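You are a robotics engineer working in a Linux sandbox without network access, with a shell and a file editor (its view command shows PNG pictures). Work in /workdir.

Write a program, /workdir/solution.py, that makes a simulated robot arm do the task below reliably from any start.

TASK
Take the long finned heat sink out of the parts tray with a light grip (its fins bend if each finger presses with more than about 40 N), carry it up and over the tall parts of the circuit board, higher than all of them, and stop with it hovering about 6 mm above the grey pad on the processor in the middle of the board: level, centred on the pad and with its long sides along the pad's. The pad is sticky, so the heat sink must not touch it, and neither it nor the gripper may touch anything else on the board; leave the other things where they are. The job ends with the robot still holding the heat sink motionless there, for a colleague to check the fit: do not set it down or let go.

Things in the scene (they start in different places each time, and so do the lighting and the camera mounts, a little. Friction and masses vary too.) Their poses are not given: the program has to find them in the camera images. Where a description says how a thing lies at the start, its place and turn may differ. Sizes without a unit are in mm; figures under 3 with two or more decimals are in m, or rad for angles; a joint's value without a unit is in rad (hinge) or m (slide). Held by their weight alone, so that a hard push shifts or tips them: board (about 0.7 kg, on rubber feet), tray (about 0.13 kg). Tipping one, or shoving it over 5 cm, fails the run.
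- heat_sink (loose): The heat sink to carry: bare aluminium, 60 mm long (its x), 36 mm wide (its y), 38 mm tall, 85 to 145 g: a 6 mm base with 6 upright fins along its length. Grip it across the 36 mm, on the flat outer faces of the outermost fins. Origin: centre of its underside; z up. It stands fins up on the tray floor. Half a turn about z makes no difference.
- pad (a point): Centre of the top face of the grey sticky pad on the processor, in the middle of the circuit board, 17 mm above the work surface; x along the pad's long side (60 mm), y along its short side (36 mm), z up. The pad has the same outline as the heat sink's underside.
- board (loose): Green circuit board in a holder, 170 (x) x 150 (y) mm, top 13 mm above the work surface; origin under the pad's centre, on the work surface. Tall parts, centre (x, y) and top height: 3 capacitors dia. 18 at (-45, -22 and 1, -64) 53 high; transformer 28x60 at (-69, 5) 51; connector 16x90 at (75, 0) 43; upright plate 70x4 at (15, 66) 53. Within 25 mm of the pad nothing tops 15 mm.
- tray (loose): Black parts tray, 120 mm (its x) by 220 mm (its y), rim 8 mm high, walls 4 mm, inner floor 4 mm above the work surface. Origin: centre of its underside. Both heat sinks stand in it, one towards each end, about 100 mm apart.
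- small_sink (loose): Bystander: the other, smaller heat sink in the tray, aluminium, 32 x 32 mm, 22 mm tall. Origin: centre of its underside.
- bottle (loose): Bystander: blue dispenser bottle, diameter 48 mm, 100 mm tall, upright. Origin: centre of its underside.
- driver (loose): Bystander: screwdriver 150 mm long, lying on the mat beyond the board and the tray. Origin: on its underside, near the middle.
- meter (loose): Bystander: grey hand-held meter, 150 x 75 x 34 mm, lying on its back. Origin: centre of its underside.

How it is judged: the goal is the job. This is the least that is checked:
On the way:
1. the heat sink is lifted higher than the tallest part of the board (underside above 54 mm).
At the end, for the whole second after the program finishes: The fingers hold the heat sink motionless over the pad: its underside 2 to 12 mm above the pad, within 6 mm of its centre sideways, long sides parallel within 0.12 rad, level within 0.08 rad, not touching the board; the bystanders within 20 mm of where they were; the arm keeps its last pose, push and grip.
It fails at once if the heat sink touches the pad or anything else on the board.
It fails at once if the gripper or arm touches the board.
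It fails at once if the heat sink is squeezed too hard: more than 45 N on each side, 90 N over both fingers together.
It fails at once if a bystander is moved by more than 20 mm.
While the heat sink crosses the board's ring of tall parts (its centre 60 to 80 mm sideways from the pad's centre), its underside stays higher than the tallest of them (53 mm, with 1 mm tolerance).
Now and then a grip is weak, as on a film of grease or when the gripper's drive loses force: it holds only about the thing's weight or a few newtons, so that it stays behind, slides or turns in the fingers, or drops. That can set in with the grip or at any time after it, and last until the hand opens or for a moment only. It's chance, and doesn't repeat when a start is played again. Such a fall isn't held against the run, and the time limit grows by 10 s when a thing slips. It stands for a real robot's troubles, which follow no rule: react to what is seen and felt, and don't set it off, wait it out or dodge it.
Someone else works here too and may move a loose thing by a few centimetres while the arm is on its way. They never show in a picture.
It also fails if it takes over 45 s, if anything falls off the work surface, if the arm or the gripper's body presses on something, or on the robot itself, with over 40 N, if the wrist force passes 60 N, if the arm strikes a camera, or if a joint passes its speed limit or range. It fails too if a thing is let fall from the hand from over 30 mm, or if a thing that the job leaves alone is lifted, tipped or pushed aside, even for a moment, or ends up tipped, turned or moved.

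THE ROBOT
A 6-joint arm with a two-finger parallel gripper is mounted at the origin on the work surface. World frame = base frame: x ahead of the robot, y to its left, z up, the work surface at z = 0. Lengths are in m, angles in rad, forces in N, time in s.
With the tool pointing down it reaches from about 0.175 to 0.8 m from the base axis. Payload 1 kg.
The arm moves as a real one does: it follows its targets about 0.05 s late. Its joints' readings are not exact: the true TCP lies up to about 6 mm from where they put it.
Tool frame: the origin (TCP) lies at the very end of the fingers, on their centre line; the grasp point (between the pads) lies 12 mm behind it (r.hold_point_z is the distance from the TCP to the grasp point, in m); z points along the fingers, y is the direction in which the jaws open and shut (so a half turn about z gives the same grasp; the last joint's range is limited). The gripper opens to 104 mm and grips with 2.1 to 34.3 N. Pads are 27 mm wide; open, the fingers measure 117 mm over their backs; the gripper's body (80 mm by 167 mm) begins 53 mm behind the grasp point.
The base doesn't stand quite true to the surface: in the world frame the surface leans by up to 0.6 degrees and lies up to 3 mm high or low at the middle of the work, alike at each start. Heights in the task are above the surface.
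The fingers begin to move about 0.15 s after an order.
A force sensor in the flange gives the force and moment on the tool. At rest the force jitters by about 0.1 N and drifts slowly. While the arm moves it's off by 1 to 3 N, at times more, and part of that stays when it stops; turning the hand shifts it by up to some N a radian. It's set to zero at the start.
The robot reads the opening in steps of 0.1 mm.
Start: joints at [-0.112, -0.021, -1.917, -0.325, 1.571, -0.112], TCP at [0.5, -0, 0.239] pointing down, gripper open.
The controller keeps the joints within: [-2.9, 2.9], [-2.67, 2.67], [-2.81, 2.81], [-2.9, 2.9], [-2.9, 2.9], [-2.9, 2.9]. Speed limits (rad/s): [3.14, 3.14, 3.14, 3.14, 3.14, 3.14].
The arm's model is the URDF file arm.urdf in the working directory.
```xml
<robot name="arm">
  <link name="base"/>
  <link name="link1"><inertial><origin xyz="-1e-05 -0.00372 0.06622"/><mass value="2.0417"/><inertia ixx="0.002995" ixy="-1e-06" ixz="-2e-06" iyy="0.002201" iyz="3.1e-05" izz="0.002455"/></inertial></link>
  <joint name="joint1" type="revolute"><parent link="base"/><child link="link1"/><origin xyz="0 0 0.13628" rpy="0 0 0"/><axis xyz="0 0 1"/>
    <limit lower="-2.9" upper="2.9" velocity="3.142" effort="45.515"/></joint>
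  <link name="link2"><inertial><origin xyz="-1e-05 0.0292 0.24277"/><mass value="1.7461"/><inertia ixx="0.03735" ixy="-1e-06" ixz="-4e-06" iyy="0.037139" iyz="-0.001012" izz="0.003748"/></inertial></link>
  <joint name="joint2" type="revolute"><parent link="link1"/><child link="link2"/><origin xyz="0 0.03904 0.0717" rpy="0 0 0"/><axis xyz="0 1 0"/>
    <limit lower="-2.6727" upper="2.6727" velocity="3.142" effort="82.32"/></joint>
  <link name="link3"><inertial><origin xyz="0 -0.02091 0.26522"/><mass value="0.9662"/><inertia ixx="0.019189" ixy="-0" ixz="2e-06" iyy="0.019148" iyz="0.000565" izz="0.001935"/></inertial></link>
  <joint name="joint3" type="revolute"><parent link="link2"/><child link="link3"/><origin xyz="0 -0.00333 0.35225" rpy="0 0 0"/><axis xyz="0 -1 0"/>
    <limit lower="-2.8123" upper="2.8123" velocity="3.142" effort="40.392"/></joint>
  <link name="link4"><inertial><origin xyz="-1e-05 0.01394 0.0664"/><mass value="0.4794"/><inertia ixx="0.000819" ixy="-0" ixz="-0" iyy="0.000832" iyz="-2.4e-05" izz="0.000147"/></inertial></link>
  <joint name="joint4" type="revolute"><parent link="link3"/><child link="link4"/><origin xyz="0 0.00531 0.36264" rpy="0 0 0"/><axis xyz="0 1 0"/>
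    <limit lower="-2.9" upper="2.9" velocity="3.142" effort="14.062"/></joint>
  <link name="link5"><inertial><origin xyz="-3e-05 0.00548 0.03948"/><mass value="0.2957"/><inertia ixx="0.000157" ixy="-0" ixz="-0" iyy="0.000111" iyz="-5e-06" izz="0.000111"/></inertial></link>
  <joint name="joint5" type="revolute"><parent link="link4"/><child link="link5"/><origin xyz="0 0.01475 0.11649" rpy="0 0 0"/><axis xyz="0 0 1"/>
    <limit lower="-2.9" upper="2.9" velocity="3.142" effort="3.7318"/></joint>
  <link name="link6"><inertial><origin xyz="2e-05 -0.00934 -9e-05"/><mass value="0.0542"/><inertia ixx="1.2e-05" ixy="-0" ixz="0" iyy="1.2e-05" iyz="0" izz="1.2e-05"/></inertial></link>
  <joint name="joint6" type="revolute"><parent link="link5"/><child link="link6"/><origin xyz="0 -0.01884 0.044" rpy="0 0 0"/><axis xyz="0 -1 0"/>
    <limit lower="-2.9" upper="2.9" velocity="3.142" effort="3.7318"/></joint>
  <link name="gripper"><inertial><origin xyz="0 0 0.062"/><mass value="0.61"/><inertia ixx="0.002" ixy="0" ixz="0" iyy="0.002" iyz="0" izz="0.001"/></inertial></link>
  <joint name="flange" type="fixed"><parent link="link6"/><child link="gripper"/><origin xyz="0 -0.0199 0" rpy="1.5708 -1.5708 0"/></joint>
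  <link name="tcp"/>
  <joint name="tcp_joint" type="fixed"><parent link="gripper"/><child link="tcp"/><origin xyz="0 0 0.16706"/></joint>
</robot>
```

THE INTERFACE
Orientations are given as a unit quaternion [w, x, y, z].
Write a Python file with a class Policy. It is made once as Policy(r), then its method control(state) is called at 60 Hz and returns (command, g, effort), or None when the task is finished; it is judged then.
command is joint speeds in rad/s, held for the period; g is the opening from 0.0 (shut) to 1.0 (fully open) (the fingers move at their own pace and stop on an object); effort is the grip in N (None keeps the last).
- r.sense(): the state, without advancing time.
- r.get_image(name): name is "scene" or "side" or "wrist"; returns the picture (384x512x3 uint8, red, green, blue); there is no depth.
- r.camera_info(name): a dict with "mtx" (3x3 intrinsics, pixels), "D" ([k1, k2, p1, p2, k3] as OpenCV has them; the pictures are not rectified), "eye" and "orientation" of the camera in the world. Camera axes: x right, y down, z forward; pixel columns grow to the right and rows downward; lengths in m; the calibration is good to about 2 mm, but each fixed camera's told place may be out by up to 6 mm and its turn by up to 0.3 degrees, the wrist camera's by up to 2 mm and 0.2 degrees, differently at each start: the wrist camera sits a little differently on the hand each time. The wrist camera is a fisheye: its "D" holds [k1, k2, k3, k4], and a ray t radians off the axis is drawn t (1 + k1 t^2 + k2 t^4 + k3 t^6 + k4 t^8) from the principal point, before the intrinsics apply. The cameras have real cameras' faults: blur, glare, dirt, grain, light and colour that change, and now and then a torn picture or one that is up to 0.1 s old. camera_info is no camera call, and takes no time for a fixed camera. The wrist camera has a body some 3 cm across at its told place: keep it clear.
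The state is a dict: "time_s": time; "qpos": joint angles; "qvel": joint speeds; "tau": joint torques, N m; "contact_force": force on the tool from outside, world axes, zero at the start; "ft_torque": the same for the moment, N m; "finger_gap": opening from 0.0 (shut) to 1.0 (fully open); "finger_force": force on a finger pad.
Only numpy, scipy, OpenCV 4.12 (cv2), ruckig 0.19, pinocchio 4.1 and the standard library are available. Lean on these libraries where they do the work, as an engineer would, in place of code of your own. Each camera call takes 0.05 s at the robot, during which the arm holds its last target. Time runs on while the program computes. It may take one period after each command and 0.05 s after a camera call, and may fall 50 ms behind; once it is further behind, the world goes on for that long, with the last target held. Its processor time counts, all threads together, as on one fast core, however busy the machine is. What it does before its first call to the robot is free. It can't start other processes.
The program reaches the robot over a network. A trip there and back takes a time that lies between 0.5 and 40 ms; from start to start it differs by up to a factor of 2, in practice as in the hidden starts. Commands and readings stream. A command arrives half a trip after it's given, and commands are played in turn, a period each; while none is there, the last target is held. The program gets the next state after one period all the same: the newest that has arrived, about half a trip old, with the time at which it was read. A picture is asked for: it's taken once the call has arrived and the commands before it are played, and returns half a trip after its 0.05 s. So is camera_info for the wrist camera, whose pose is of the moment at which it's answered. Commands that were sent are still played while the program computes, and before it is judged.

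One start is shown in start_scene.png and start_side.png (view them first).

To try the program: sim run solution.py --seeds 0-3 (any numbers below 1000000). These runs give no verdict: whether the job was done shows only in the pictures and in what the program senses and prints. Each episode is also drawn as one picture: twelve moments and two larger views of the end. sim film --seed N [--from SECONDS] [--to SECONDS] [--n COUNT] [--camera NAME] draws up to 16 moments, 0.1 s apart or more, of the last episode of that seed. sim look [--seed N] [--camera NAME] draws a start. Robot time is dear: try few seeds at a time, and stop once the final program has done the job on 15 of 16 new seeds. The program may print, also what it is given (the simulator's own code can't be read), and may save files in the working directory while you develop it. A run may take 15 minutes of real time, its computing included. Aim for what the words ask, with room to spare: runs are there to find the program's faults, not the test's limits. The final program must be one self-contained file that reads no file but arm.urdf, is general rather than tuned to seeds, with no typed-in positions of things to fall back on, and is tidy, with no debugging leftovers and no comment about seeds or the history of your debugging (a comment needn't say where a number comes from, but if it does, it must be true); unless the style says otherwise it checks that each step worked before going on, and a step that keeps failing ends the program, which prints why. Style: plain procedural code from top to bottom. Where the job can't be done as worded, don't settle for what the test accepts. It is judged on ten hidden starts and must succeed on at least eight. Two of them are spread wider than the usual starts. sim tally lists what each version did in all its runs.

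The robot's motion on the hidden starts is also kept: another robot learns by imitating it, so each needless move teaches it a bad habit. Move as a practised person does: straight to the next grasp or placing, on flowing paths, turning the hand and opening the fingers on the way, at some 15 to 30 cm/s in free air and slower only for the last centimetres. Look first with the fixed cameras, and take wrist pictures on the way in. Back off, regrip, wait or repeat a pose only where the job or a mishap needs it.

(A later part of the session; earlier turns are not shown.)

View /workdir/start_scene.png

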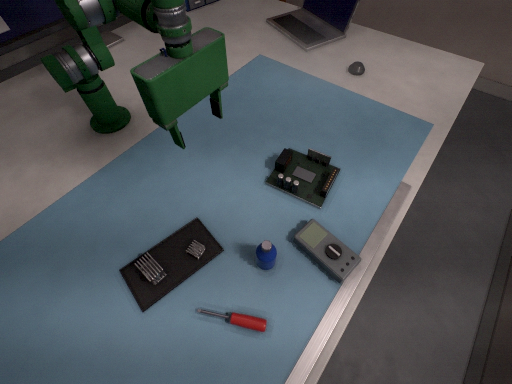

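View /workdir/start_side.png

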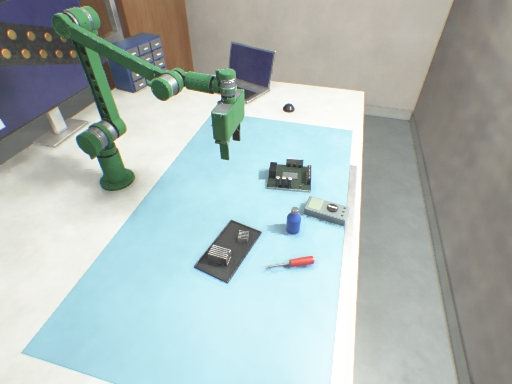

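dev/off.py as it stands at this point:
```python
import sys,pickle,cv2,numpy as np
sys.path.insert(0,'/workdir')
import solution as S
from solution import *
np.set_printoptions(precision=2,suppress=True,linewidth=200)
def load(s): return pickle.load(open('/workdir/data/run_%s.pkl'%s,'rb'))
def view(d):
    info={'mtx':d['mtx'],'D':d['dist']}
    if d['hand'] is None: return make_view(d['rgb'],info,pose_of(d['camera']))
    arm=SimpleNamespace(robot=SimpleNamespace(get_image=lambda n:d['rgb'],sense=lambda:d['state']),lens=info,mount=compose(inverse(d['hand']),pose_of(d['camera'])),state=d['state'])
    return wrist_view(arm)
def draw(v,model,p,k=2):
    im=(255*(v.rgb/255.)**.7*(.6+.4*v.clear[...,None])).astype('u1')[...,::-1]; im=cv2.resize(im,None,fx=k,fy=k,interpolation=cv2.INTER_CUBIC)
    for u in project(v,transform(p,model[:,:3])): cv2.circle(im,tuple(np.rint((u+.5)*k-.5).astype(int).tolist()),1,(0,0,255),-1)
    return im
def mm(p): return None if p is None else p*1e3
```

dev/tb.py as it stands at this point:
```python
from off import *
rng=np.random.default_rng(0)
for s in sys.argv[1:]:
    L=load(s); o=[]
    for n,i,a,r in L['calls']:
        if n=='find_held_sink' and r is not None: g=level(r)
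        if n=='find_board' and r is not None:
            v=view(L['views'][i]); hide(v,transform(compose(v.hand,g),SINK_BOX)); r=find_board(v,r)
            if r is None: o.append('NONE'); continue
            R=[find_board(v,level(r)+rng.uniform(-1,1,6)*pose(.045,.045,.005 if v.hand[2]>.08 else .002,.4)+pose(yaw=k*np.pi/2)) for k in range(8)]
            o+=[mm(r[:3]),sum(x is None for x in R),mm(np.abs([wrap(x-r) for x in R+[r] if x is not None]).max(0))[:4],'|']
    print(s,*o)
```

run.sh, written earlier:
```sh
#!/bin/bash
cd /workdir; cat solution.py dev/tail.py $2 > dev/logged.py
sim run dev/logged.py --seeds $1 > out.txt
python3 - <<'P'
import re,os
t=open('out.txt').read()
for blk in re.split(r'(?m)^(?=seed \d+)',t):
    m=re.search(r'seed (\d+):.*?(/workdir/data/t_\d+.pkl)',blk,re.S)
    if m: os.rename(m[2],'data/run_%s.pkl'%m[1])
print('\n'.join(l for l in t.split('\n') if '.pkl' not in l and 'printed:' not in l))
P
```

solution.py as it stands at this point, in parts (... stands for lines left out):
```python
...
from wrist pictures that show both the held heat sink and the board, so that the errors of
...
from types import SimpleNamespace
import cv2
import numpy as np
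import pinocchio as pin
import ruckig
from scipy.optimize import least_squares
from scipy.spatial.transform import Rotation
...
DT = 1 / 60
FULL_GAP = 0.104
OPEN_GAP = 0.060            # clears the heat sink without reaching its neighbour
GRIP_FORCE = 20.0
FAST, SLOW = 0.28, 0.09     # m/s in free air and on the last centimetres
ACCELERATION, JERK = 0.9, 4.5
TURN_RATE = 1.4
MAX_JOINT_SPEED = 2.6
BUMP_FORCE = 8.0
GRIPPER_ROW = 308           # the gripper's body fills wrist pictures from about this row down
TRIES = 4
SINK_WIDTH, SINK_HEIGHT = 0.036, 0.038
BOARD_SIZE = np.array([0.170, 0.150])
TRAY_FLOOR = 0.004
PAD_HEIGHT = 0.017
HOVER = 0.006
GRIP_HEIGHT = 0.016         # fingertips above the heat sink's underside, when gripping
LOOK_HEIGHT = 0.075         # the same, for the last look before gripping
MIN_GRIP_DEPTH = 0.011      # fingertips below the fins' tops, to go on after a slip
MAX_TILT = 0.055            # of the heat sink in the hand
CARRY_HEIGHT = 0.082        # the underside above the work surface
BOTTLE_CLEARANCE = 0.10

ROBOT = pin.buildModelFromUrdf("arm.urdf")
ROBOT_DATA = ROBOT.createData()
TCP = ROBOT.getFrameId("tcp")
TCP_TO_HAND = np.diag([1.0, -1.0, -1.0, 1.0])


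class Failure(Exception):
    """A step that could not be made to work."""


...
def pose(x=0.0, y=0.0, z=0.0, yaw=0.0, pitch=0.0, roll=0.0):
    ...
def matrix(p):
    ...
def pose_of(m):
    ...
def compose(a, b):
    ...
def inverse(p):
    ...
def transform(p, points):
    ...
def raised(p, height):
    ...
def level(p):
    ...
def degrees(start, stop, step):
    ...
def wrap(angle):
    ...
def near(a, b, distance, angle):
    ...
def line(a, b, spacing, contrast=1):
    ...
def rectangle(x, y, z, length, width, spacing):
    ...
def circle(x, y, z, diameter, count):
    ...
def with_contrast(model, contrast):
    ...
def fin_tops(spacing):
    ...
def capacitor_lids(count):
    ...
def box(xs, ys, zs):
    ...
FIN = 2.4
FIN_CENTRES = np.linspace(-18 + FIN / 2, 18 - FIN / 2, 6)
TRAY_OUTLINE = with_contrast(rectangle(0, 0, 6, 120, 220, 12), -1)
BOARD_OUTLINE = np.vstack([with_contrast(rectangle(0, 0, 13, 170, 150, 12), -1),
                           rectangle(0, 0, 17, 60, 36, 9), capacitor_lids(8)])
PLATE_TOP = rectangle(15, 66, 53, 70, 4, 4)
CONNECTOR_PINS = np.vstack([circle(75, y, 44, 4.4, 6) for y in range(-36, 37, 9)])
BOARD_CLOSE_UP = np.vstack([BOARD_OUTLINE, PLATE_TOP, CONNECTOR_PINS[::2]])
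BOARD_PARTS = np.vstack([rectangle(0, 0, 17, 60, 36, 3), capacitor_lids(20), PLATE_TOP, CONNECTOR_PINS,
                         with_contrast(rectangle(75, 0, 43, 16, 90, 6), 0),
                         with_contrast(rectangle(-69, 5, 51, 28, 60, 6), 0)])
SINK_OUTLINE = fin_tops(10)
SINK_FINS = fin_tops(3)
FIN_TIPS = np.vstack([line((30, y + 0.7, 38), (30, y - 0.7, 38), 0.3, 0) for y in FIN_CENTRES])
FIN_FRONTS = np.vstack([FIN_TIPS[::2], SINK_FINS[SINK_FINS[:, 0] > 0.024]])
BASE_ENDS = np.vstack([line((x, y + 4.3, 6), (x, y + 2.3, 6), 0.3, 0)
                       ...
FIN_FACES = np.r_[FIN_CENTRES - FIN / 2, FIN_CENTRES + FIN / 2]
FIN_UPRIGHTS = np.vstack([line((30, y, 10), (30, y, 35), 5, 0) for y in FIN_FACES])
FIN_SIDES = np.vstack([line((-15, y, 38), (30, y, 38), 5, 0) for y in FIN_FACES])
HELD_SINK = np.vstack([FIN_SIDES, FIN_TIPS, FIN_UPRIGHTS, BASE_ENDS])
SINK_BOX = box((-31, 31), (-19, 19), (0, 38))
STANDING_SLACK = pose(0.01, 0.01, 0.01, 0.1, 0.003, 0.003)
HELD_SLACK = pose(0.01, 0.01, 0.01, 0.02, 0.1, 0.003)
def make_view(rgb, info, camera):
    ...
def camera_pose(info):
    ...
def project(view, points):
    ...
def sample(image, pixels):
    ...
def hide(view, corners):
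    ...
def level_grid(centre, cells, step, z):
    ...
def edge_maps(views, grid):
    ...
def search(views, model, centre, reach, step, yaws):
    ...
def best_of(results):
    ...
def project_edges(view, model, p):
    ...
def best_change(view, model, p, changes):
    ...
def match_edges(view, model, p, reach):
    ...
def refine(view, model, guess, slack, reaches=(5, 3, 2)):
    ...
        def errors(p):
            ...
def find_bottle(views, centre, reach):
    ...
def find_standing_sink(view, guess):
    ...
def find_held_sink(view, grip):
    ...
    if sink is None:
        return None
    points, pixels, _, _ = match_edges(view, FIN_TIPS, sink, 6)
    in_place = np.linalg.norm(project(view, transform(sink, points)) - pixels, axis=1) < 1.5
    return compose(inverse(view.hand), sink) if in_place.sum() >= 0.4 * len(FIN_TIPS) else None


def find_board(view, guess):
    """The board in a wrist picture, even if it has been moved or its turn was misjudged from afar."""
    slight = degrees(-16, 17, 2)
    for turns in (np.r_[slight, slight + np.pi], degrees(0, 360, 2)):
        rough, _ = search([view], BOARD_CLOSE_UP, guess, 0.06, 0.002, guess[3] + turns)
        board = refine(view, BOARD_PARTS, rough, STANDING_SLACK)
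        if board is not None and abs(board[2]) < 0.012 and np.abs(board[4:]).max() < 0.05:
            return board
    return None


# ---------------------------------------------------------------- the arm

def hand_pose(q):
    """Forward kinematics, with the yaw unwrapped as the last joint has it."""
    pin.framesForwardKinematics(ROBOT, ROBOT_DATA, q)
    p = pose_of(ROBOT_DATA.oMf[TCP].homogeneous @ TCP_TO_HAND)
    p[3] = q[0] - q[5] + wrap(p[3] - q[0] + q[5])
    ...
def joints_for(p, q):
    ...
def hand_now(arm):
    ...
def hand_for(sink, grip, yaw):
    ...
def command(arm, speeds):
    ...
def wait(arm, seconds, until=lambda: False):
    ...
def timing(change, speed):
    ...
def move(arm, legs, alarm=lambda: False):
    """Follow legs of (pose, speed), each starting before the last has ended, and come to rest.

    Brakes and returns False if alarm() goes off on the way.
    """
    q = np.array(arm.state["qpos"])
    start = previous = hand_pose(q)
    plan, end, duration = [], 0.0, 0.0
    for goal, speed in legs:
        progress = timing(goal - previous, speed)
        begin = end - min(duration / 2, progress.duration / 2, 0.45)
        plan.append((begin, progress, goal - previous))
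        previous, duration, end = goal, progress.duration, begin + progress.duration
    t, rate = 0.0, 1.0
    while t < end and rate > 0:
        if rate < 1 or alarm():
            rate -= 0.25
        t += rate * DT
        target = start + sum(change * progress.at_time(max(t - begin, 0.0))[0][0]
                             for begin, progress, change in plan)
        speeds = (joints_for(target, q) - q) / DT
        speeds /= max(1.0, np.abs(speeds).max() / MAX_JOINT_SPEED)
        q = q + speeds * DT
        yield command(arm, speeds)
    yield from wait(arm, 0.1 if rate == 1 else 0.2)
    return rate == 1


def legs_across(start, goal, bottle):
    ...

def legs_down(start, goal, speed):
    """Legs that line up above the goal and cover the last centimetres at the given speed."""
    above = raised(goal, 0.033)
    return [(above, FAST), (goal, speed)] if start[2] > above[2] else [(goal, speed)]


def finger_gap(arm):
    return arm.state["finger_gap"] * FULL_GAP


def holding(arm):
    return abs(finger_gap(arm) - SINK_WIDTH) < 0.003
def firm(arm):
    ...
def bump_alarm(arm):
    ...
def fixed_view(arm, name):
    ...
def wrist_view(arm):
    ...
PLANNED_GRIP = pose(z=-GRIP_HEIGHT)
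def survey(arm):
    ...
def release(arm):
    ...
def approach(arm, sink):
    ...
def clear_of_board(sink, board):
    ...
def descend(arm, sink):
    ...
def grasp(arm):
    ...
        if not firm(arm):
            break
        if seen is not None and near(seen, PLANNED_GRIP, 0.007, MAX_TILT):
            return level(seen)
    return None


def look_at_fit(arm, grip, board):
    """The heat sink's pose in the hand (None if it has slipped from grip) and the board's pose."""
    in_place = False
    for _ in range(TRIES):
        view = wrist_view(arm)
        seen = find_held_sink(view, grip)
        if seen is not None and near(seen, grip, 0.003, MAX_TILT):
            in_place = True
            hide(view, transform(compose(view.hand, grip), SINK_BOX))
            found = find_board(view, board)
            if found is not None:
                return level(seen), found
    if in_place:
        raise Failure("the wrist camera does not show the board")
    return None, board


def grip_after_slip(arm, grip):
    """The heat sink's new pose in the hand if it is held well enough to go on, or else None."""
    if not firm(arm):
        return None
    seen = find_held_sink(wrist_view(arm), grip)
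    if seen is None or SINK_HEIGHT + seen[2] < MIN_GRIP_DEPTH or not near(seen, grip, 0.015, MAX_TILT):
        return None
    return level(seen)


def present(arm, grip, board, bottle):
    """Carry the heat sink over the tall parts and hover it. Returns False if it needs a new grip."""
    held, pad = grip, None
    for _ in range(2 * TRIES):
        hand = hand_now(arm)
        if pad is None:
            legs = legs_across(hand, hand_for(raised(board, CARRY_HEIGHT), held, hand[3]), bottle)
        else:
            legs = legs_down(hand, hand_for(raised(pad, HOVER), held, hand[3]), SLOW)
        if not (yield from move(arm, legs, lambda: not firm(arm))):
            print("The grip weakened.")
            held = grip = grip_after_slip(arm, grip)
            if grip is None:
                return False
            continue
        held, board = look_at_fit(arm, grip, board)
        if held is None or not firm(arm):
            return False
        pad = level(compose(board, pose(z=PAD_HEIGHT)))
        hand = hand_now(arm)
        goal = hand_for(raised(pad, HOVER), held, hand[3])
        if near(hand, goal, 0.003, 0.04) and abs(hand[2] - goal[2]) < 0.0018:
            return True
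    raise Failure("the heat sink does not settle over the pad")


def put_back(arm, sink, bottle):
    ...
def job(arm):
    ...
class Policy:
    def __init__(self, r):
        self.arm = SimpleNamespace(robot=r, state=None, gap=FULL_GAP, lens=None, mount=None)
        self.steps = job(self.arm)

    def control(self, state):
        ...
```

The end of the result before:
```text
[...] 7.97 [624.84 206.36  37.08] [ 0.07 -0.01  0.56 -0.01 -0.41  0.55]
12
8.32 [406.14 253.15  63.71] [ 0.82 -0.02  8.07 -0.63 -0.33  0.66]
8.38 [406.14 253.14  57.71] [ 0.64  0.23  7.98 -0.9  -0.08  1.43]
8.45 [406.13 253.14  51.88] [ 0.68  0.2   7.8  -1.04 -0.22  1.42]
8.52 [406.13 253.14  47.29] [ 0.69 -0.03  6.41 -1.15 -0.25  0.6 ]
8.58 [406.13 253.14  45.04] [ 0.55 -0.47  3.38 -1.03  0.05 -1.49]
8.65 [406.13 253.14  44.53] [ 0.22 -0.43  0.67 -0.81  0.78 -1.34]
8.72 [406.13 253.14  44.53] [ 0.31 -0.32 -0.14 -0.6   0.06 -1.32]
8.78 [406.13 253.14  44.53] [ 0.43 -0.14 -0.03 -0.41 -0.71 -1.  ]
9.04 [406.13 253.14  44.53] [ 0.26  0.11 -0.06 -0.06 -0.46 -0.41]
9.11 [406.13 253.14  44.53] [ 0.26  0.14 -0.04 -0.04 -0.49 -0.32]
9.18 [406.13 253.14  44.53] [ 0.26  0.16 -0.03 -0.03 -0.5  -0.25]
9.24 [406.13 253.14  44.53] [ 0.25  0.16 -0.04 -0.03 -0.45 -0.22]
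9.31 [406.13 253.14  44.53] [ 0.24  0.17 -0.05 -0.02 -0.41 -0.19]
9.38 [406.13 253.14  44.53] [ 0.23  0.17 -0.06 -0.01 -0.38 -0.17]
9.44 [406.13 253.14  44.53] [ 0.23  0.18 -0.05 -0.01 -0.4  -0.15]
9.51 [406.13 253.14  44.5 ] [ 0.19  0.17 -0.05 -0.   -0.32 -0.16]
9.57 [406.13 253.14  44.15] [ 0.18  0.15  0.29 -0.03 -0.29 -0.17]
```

```bash
cd /workdir; python3 - <<'E'
import sys; sys.path.insert(0,'dev')
from off import *
for s in (0,1,6,15,16,17,18,19):
    L=load(s); q=np.array([-0.112,-0.021,-1.917,-0.325,1.571,-0.112]); T=L['views'][-1]['t']
    for st,o in L['states']:
        if st['time_s']>T+.6: break
        last=st
        if o: q=q+o[0]/60
    print(s,mm(hand_pose(last['qpos'])-hand_pose(q)))
s=open('solution.py').read()
def rep(a,b):
    global s
    assert a in s,a; s=s.replace(a,b)
def sub(a,b,new):
    global s
    i=s.index(a); j=s.index(b,i); s=s[:i]+new+s[j:]
rep("TCP_TO_HAND = ","START_JOINTS = np.array([-0.112, -0.021, -1.917, -0.325, 1.571, -0.112])\nTCP_TO_HAND = ")
rep('''    q = np.array(arm.state["qpos"])
    start = previous = hand_pose(q)''','''    start = previous = hand_pose(arm.target)''')
rep("        target = start + sum(change * progress.at_time(max(t - begin, 0.0))[0][0]\n                             for","        hand = start + sum(change * progress.at_time(max(t - begin, 0.0))[0][0]\n                           for")
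rep("(joints_for(target, q) - q) / DT","(joints_for(hand, arm.target) - arm.target) / DT")
rep("        q = q + speeds * DT\n","        arm.target = arm.target + speeds * DT\n")
rep("state=None, gap=FULL_GAP, lens=None, mount=None","state=None, target=START_JOINTS, gap=FULL_GAP,\n                                   lens=None, mount=None")
rep("def finger_gap(",'''def settled(arm):
    """Whether the joints, which creep the last bit against friction, have reached their target."""
    return near(hand_now(arm), hand_pose(arm.target), 0.0008, 0.01)


def finger_gap(''')
sub("def look_at_fit","def grip_after_slip",'''def look_at_fit(arm, grip, board):
    """The heat sink's pose in the hand (None if it has slipped from grip) and the board's pose."""
    in_place = False
    for _ in range(TRIES):
        view = wrist_view(arm)
        seen = find_held_sink(view, grip)
        if seen is None or not near(seen, grip, 0.005, MAX_TILT) or seen[2] < grip[2] - 0.003:
            continue
        in_place = True
        hide(view, transform(compose(view.hand, grip), SINK_BOX))
        found = find_board(view, board)
        if found is not None:
            return raised(grip, min(seen[2] - grip[2], 0.0)), found    # it can only have slid down
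    if in_place:
        raise Failure("the wrist camera does not show the board")
    return None, board


''')
rep('''        if not (yield from move(arm, legs, lambda: not firm(arm))):
''','''        arrived = yield from move(arm, legs, lambda: not firm(arm))
        if arrived and pad is not None:
            yield from wait(arm, 0.8, until=lambda: settled(arm) or not firm(arm))
        if not (arrived and firm(arm)):
''')
sub("def find_board(","# ---------------------------------------------------------------- the arm",'''def find_board(view, guess):
    """The board in a wrist picture, even if it has been moved or its turn was misjudged from afar."""
    rough, _ = search([view], BOARD_CLOSE_UP, guess, 0.06, 0.002, guess[3] + degrees(-180, 180, 2))
    board = refine(view, BOARD_PARTS, rough, STANDING_SLACK)
    on_surface = board is not None and abs(board[2]) < 0.012 and np.abs(board[4:]).max() < 0.05
    return board if on_surface else None


''')
open('solution.py','w').write(s)
E
python3 dev/tb.py 0 1 4 8 9 14 19 106; dev/run.sh 106
```

```text
0 [ 0.11  0.02 -0.27  0.03  0.03 -0.23]
1 [ 0.2  -0.28 -0.02 -0.36 -1.12  1.46]
6 [ 0.13  0.09 -0.27  0.06 -0.08 -0.14]
15 [ 0.12 -0.02 -0.2  -0.06 -0.06 -0.2 ]
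16 [ 0.56 -0.31 -0.02 -0.98 -0.82  0.37]
17 [ 0.23  0.31 -0.27  0.47  0.08 -0.19]
18 [ 0.6  -0.44  0.15 -1.05 -1.13  0.06]
19 [ 0.07  0.13 -0.22  0.04 -0.2  -0.16]
0 [ 565.41 -210.14   -1.06] 0 [0.01 0.02 0.05 0.3 ] | [ 564.76 -210.54   -0.71] 0 [0.01 0.02 0.04 0.3 ] |
1 [407.98 163.71  -1.69] 0 [0.03 0.05 0.05 0.25] | [407.47 163.79  -1.4 ] 0 [0.06 0.05 0.05 1.21] |
4 [ 571.71 -221.26   -3.44] 0 [0.01 0.01 0.03 0.15] | [ 571.03 -221.81   -2.77] 0 [0.03 0.02 0.05 0.24] |
8 [ 648.36 -205.14   -0.67] 0 [0.03 0.02 0.04 0.26] | [ 647.42 -205.96   -0.35] 0 [0.04 0.03 0.05 0.43] |
9 [445.4  282.92  -1.29] 0 [0.08 0.03 0.15 0.8 ] | [445.13 282.4   -0.78] 0 [0.14 0.17 0.17 2.53] |
14 [623.24 205.41  -0.4 ] 0 [0.04 0.06 0.04 1.03] | [622.35 205.89  -0.26] 0 [0.19 0.17 0.18 4.46] |
19 [505.35 257.15  -1.05] 0 [0.02 0.01 0.02 0.17] | [504.41 257.24  -0.76] 0 [0.01 0.01 0.02 0.15] |
106 [669.71  81.38   0.37] 0 [0.01 0.01 0.03 0.12] | [669.05  81.2    0.69] 0 [0.02 0.05 0.12 1.24] | [669.09  80.63   0.66] 0 [0.04 0.03 0.11 0.36] |
seed 106: ran (7.79 s, 0.45 s of it while the program computed)
  peaks (forces smoothed over 0.04 s; joint_speed as a share of its limit): {'wrist_N': 1.58, 'joint_speed': 0.38}
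    1.66 find_standing_sink 3 [ 0.5285 -0.0235  0.0017  2.6285  0.     -0.0001] 13ms
    3.15 find_held_sink 4 [ 0.0001 -0.0012 -0.0147 -0.0011 -0.0091  0.0038] 43ms
    5.00 find_held_sink 5 [-0.     -0.0013 -0.0151  0.0016 -0.0111  0.0007] 45ms
    5.00 find_board 5 [ 0.6697  0.0813  0.0005  0.4827 -0.0006 -0.0029] 124ms
    6.28 find_held_sink 6 [-0.0001 -0.0013 -0.0151  0.001  -0.0106  0.0007] 50ms
    6.28 find_board 6 [ 0.6691  0.0808  0.0006  0.4829  0.     -0.0011] 112ms
    The heat sink hovers over the pad.
seed 106 drawn, picture: /workdir/pics/film_57_106.png
1 run
```

```bash
cd /workdir; awk 'length>110' solution.py; sim run solution.py --seeds 200-207 | grep -v printed
```

```text
seed 200: ran (8.4 s, 0.52 s of it while the program computed)
  peaks (forces smoothed over 0.04 s; joint_speed as a share of its limit): {'wrist_N': 1.67, 'joint_speed': 0.37}
    The heat sink hovers over the pad.
seed 201: ran (10.73 s, 0.68 s of it while the program computed)
  peaks (forces smoothed over 0.04 s; joint_speed as a share of its limit): {'wrist_N': 1.63, 'joint_speed': 0.53}
    The heat sink hovers over the pad.
seed 202: ran (8.95 s, 0.45 s of it while the program computed)
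  peaks (forces smoothed over 0.04 s; joint_speed as a share of its limit): {'wrist_N': 1.71, 'joint_speed': 0.3}
    The heat sink hovers over the pad.
seed 203: ran (8.53 s, 0.48 s of it while the program computed)
  peaks (forces smoothed over 0.04 s; joint_speed as a share of its limit): {'wrist_N': 1.87, 'joint_speed': 0.38}; upsets: ['board was moved 23 mm at 4.8 s']
    The heat sink hovers over the pad.
seed 204: ran (8.55 s, 0.49 s of it while the program computed)
  peaks (forces smoothed over 0.04 s; joint_speed as a share of its limit): {'wrist_N': 2.22, 'joint_speed': 0.37}
    The heat sink hovers over the pad.
seed 205: ran (9.41 s, 0.51 s of it while the program computed)
  peaks (forces smoothed over 0.04 s; joint_speed as a share of its limit): {'wrist_N': 1.7, 'joint_speed': 0.37}; upsets: ['board was moved 21 mm at 5.2 s']
    The heat sink hovers over the pad.
seed 206: ran (8.37 s, 0.59 s of it while the program computed)
  peaks (forces smoothed over 0.04 s; joint_speed as a share of its limit): {'wrist_N': 1.86, 'joint_speed': 0.29}; upsets: ['board was moved 22 mm at 4.6 s']
    The heat sink hovers over the pad.
seed 207: ran (9.2 s, 0.47 s of it while the program computed)
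  peaks (forces smoothed over 0.04 s; joint_speed as a share of its limit): {'wrist_N': 1.62, 'joint_speed': 0.34}; upsets: ['board was moved 16 mm at 0.9 s']
    The heat sink hovers over the pad.
seed 200 drawn, picture: /workdir/pics/film_65_200.png
seed 201 drawn, picture: /workdir/pics/film_65_201.png
seed 202 drawn, picture: /workdir/pics/film_65_202.png
seed 203 drawn, picture: /workdir/pics/film_65_203.png
seed 204 drawn, picture: /workdir/pics/film_65_204.png
seed 205 drawn, picture: /workdir/pics/film_65_205.png
seed 206 drawn, picture: /workdir/pics/film_65_206.png
seed 207 drawn, picture: /workdir/pics/film_65_207.png
8 run
```

```bash
cd /workdir; python3 -c "
import cv2,numpy as np
I=[cv2.imread('pics/film_65_%d.png'%s)[675:] for s in range(200,208)]
cv2.imwrite('pics/a.png',cv2.resize(np.vstack([np.hstack(I[i:i+2]) for i in range(0,8,2)]),None,fx=.8,fy=.8,interpolation=3))"; sim film --seed 201 --camera wrist --from 1 --to 10 --n 16
```

View /workdir/pics/a.png

```text
picture: /workdir/pics/part_0_201.png
```

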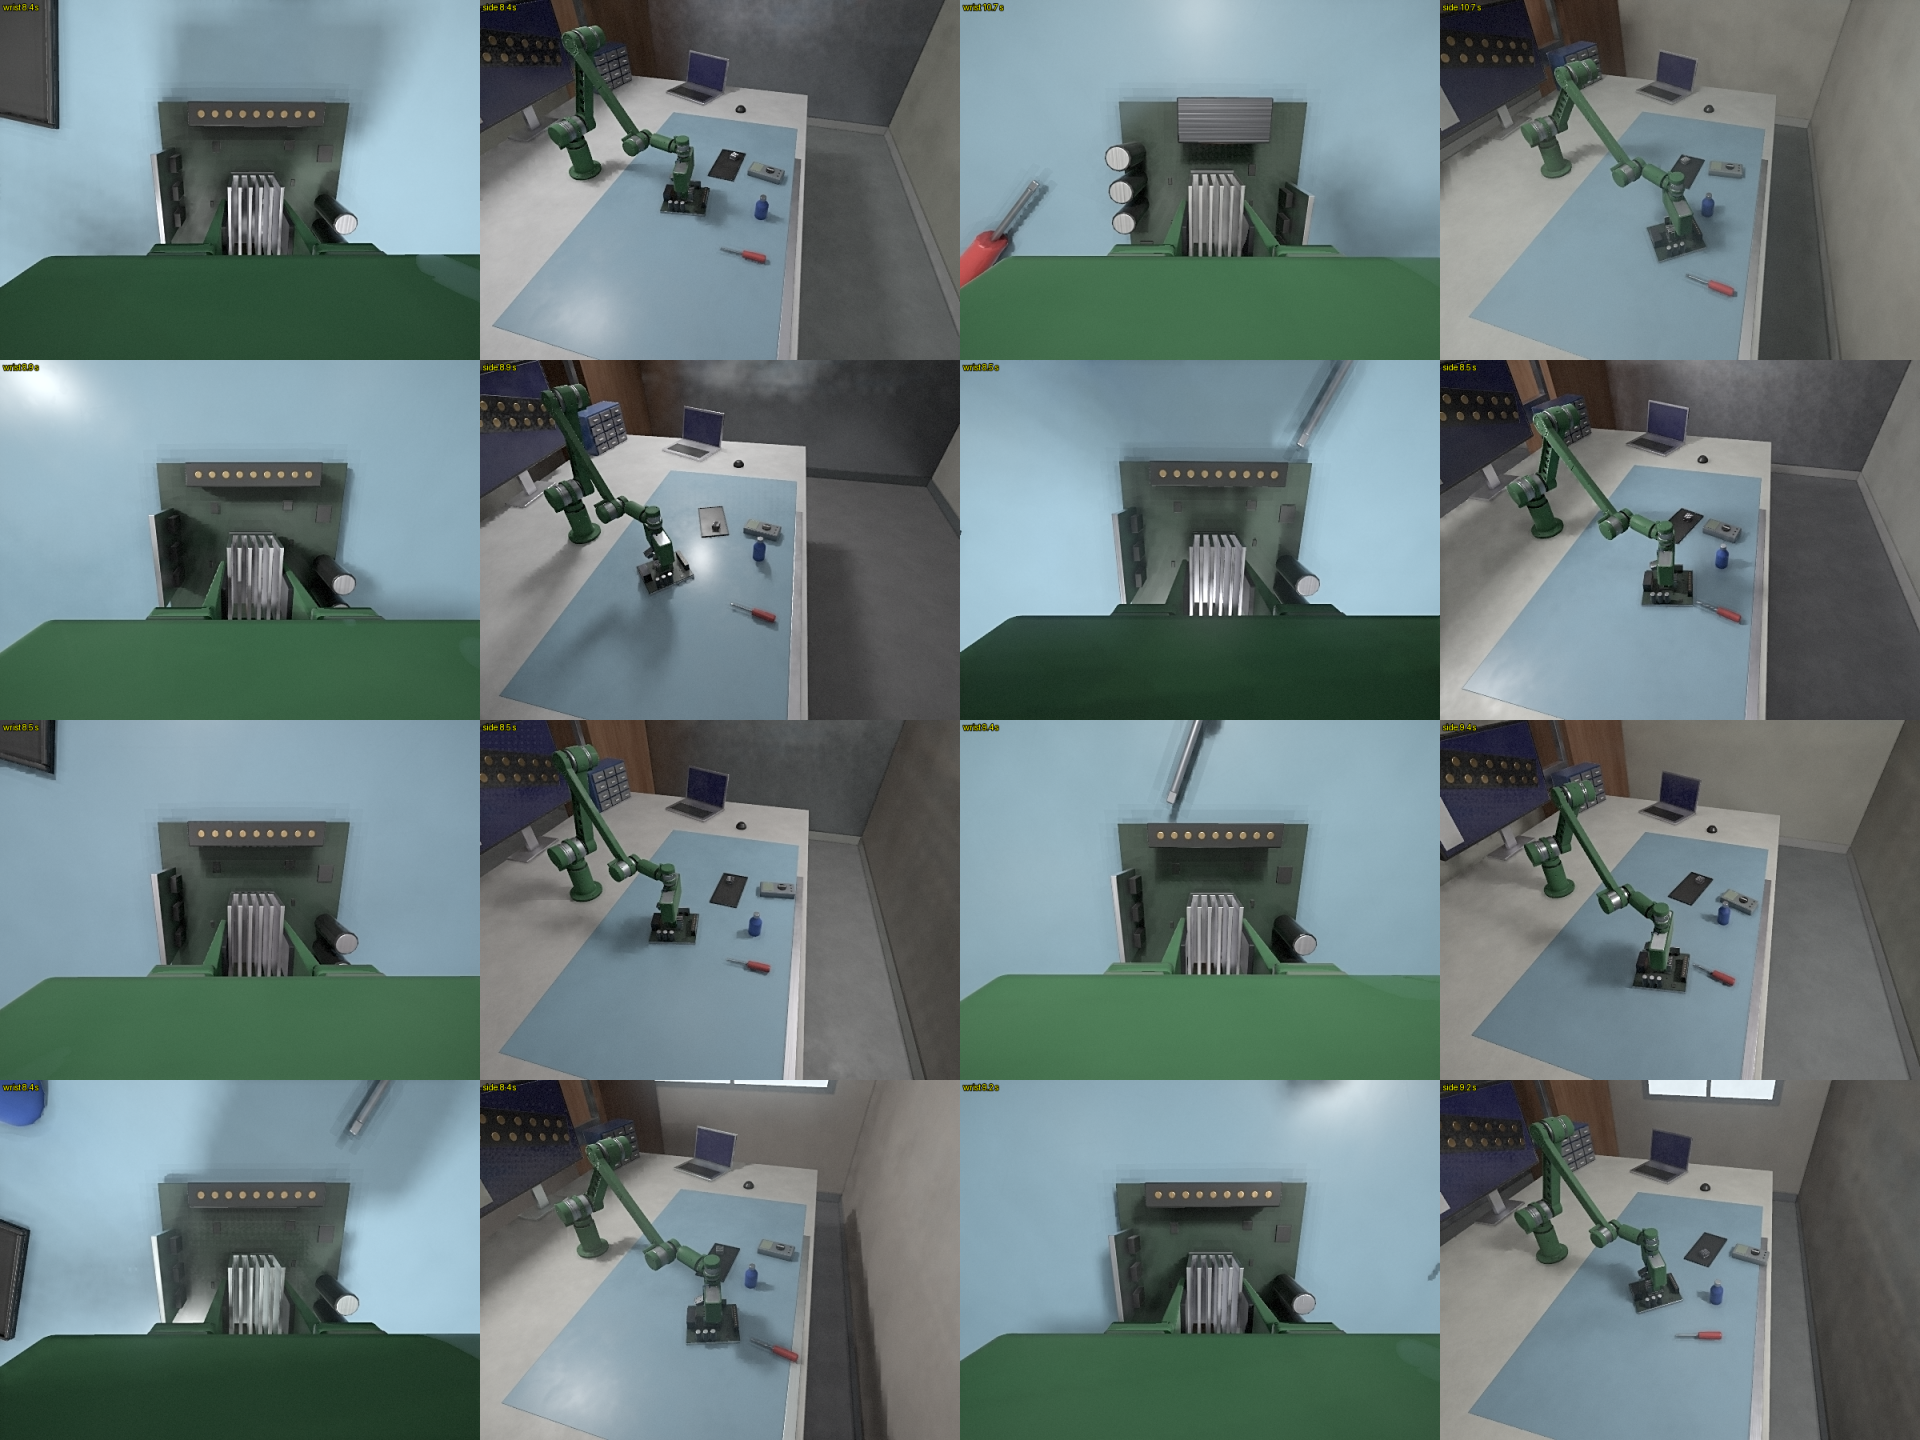

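View /workdir/pics/part_0_201.png

```bash
cd /workdir; sim run solution.py --seeds 208-215 | grep -v printed;  python3 -c "
import cv2,numpy as np,glob
I=[cv2.imread(glob.glob('pics/film_*_%d.png'%s)[0])[675:] for s in range(208,216)]
cv2.imwrite('pics/b.png',cv2.resize(np.vstack([np.hstack(I[i:i+2]) for i in range(0,8,2)]),None,fx=.8,fy=.8,interpolation=3))"
```

View /workdir/pics/b.png

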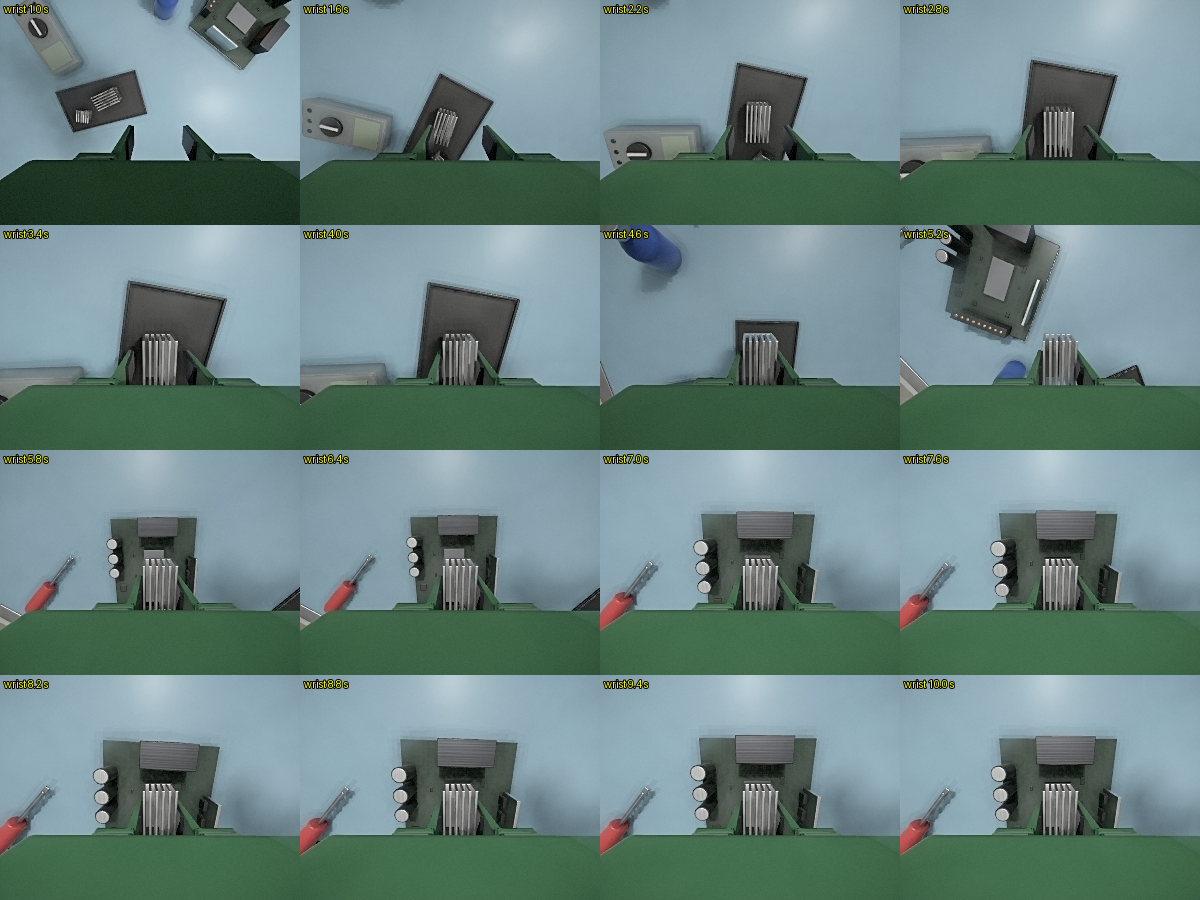

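```text
seed 208: ran (9.53 s, 0.49 s of it while the program computed)
  peaks (forces smoothed over 0.04 s; joint_speed as a share of its limit): {'wrist_N': 2.04, 'joint_speed': 0.2}
    The heat sink hovers over the pad.
seed 209: ran (8.43 s, 0.52 s of it while the program computed)
  peaks (forces smoothed over 0.04 s; joint_speed as a share of its limit): {'wrist_N': 1.9, 'joint_speed': 0.36}
    The heat sink hovers over the pad.
seed 210: ran (8.15 s, 0.47 s of it while the program computed)
  peaks (forces smoothed over 0.04 s; joint_speed as a share of its limit): {'wrist_N': 2.28, 'joint_speed': 0.55}; upsets: ['board was moved 23 mm at 4.4 s']
    The heat sink hovers over the pad.
seed 211: ran (10.23 s, 0.43 s of it while the program computed)
  peaks (forces smoothed over 0.04 s; joint_speed as a share of its limit): {'wrist_N': 2.1, 'joint_speed': 0.27}; upsets: ['board was moved 22 mm at 6.3 s']
    The heat sink hovers over the pad.
seed 212: ran (8.98 s, 0.39 s of it while the program computed)
  peaks (forces smoothed over 0.04 s; joint_speed as a share of its limit): {'wrist_N': 1.89, 'joint_speed': 0.59}
    The heat sink hovers over the pad.
seed 213: ran (8.97 s, 0.35 s of it while the program computed)
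  peaks (forces smoothed over 0.04 s; joint_speed as a share of its limit): {'wrist_N': 1.95, 'joint_speed': 0.39}
    The heat sink hovers over the pad.
seed 214: ran (8.32 s, 0.48 s of it while the program computed)
  peaks (forces smoothed over 0.04 s; joint_speed as a share of its limit): {'wrist_N': 2.04, 'joint_speed': 0.34}; upsets: ['board was moved 24 mm at 1.2 s']
    The heat sink hovers over the pad.
seed 215: ran (9.3 s, 0.57 s of it while the program computed)
  peaks (forces smoothed over 0.04 s; joint_speed as a share of its limit): {'wrist_N': 1.68, 'joint_speed': 0.48}; upsets: ['board was moved 25 mm at 1.4 s']
    The grip weakened.
    The heat sink needs a new grip.
    The heat sink hovers over the pad.
seed 208 drawn, picture: /workdir/pics/film_73_208.png
seed 209 drawn, picture: /workdir/pics/film_73_209.png
seed 210 drawn, picture: /workdir/pics/film_73_210.png
seed 211 drawn, picture: /workdir/pics/film_73_211.png
seed 212 drawn, picture: /workdir/pics/film_73_212.png
seed 213 drawn, picture: /workdir/pics/film_73_213.png
seed 214 drawn, picture: /workdir/pics/film_73_214.png
seed 215 drawn, picture: /workdir/pics/film_73_215.png
8 run
```

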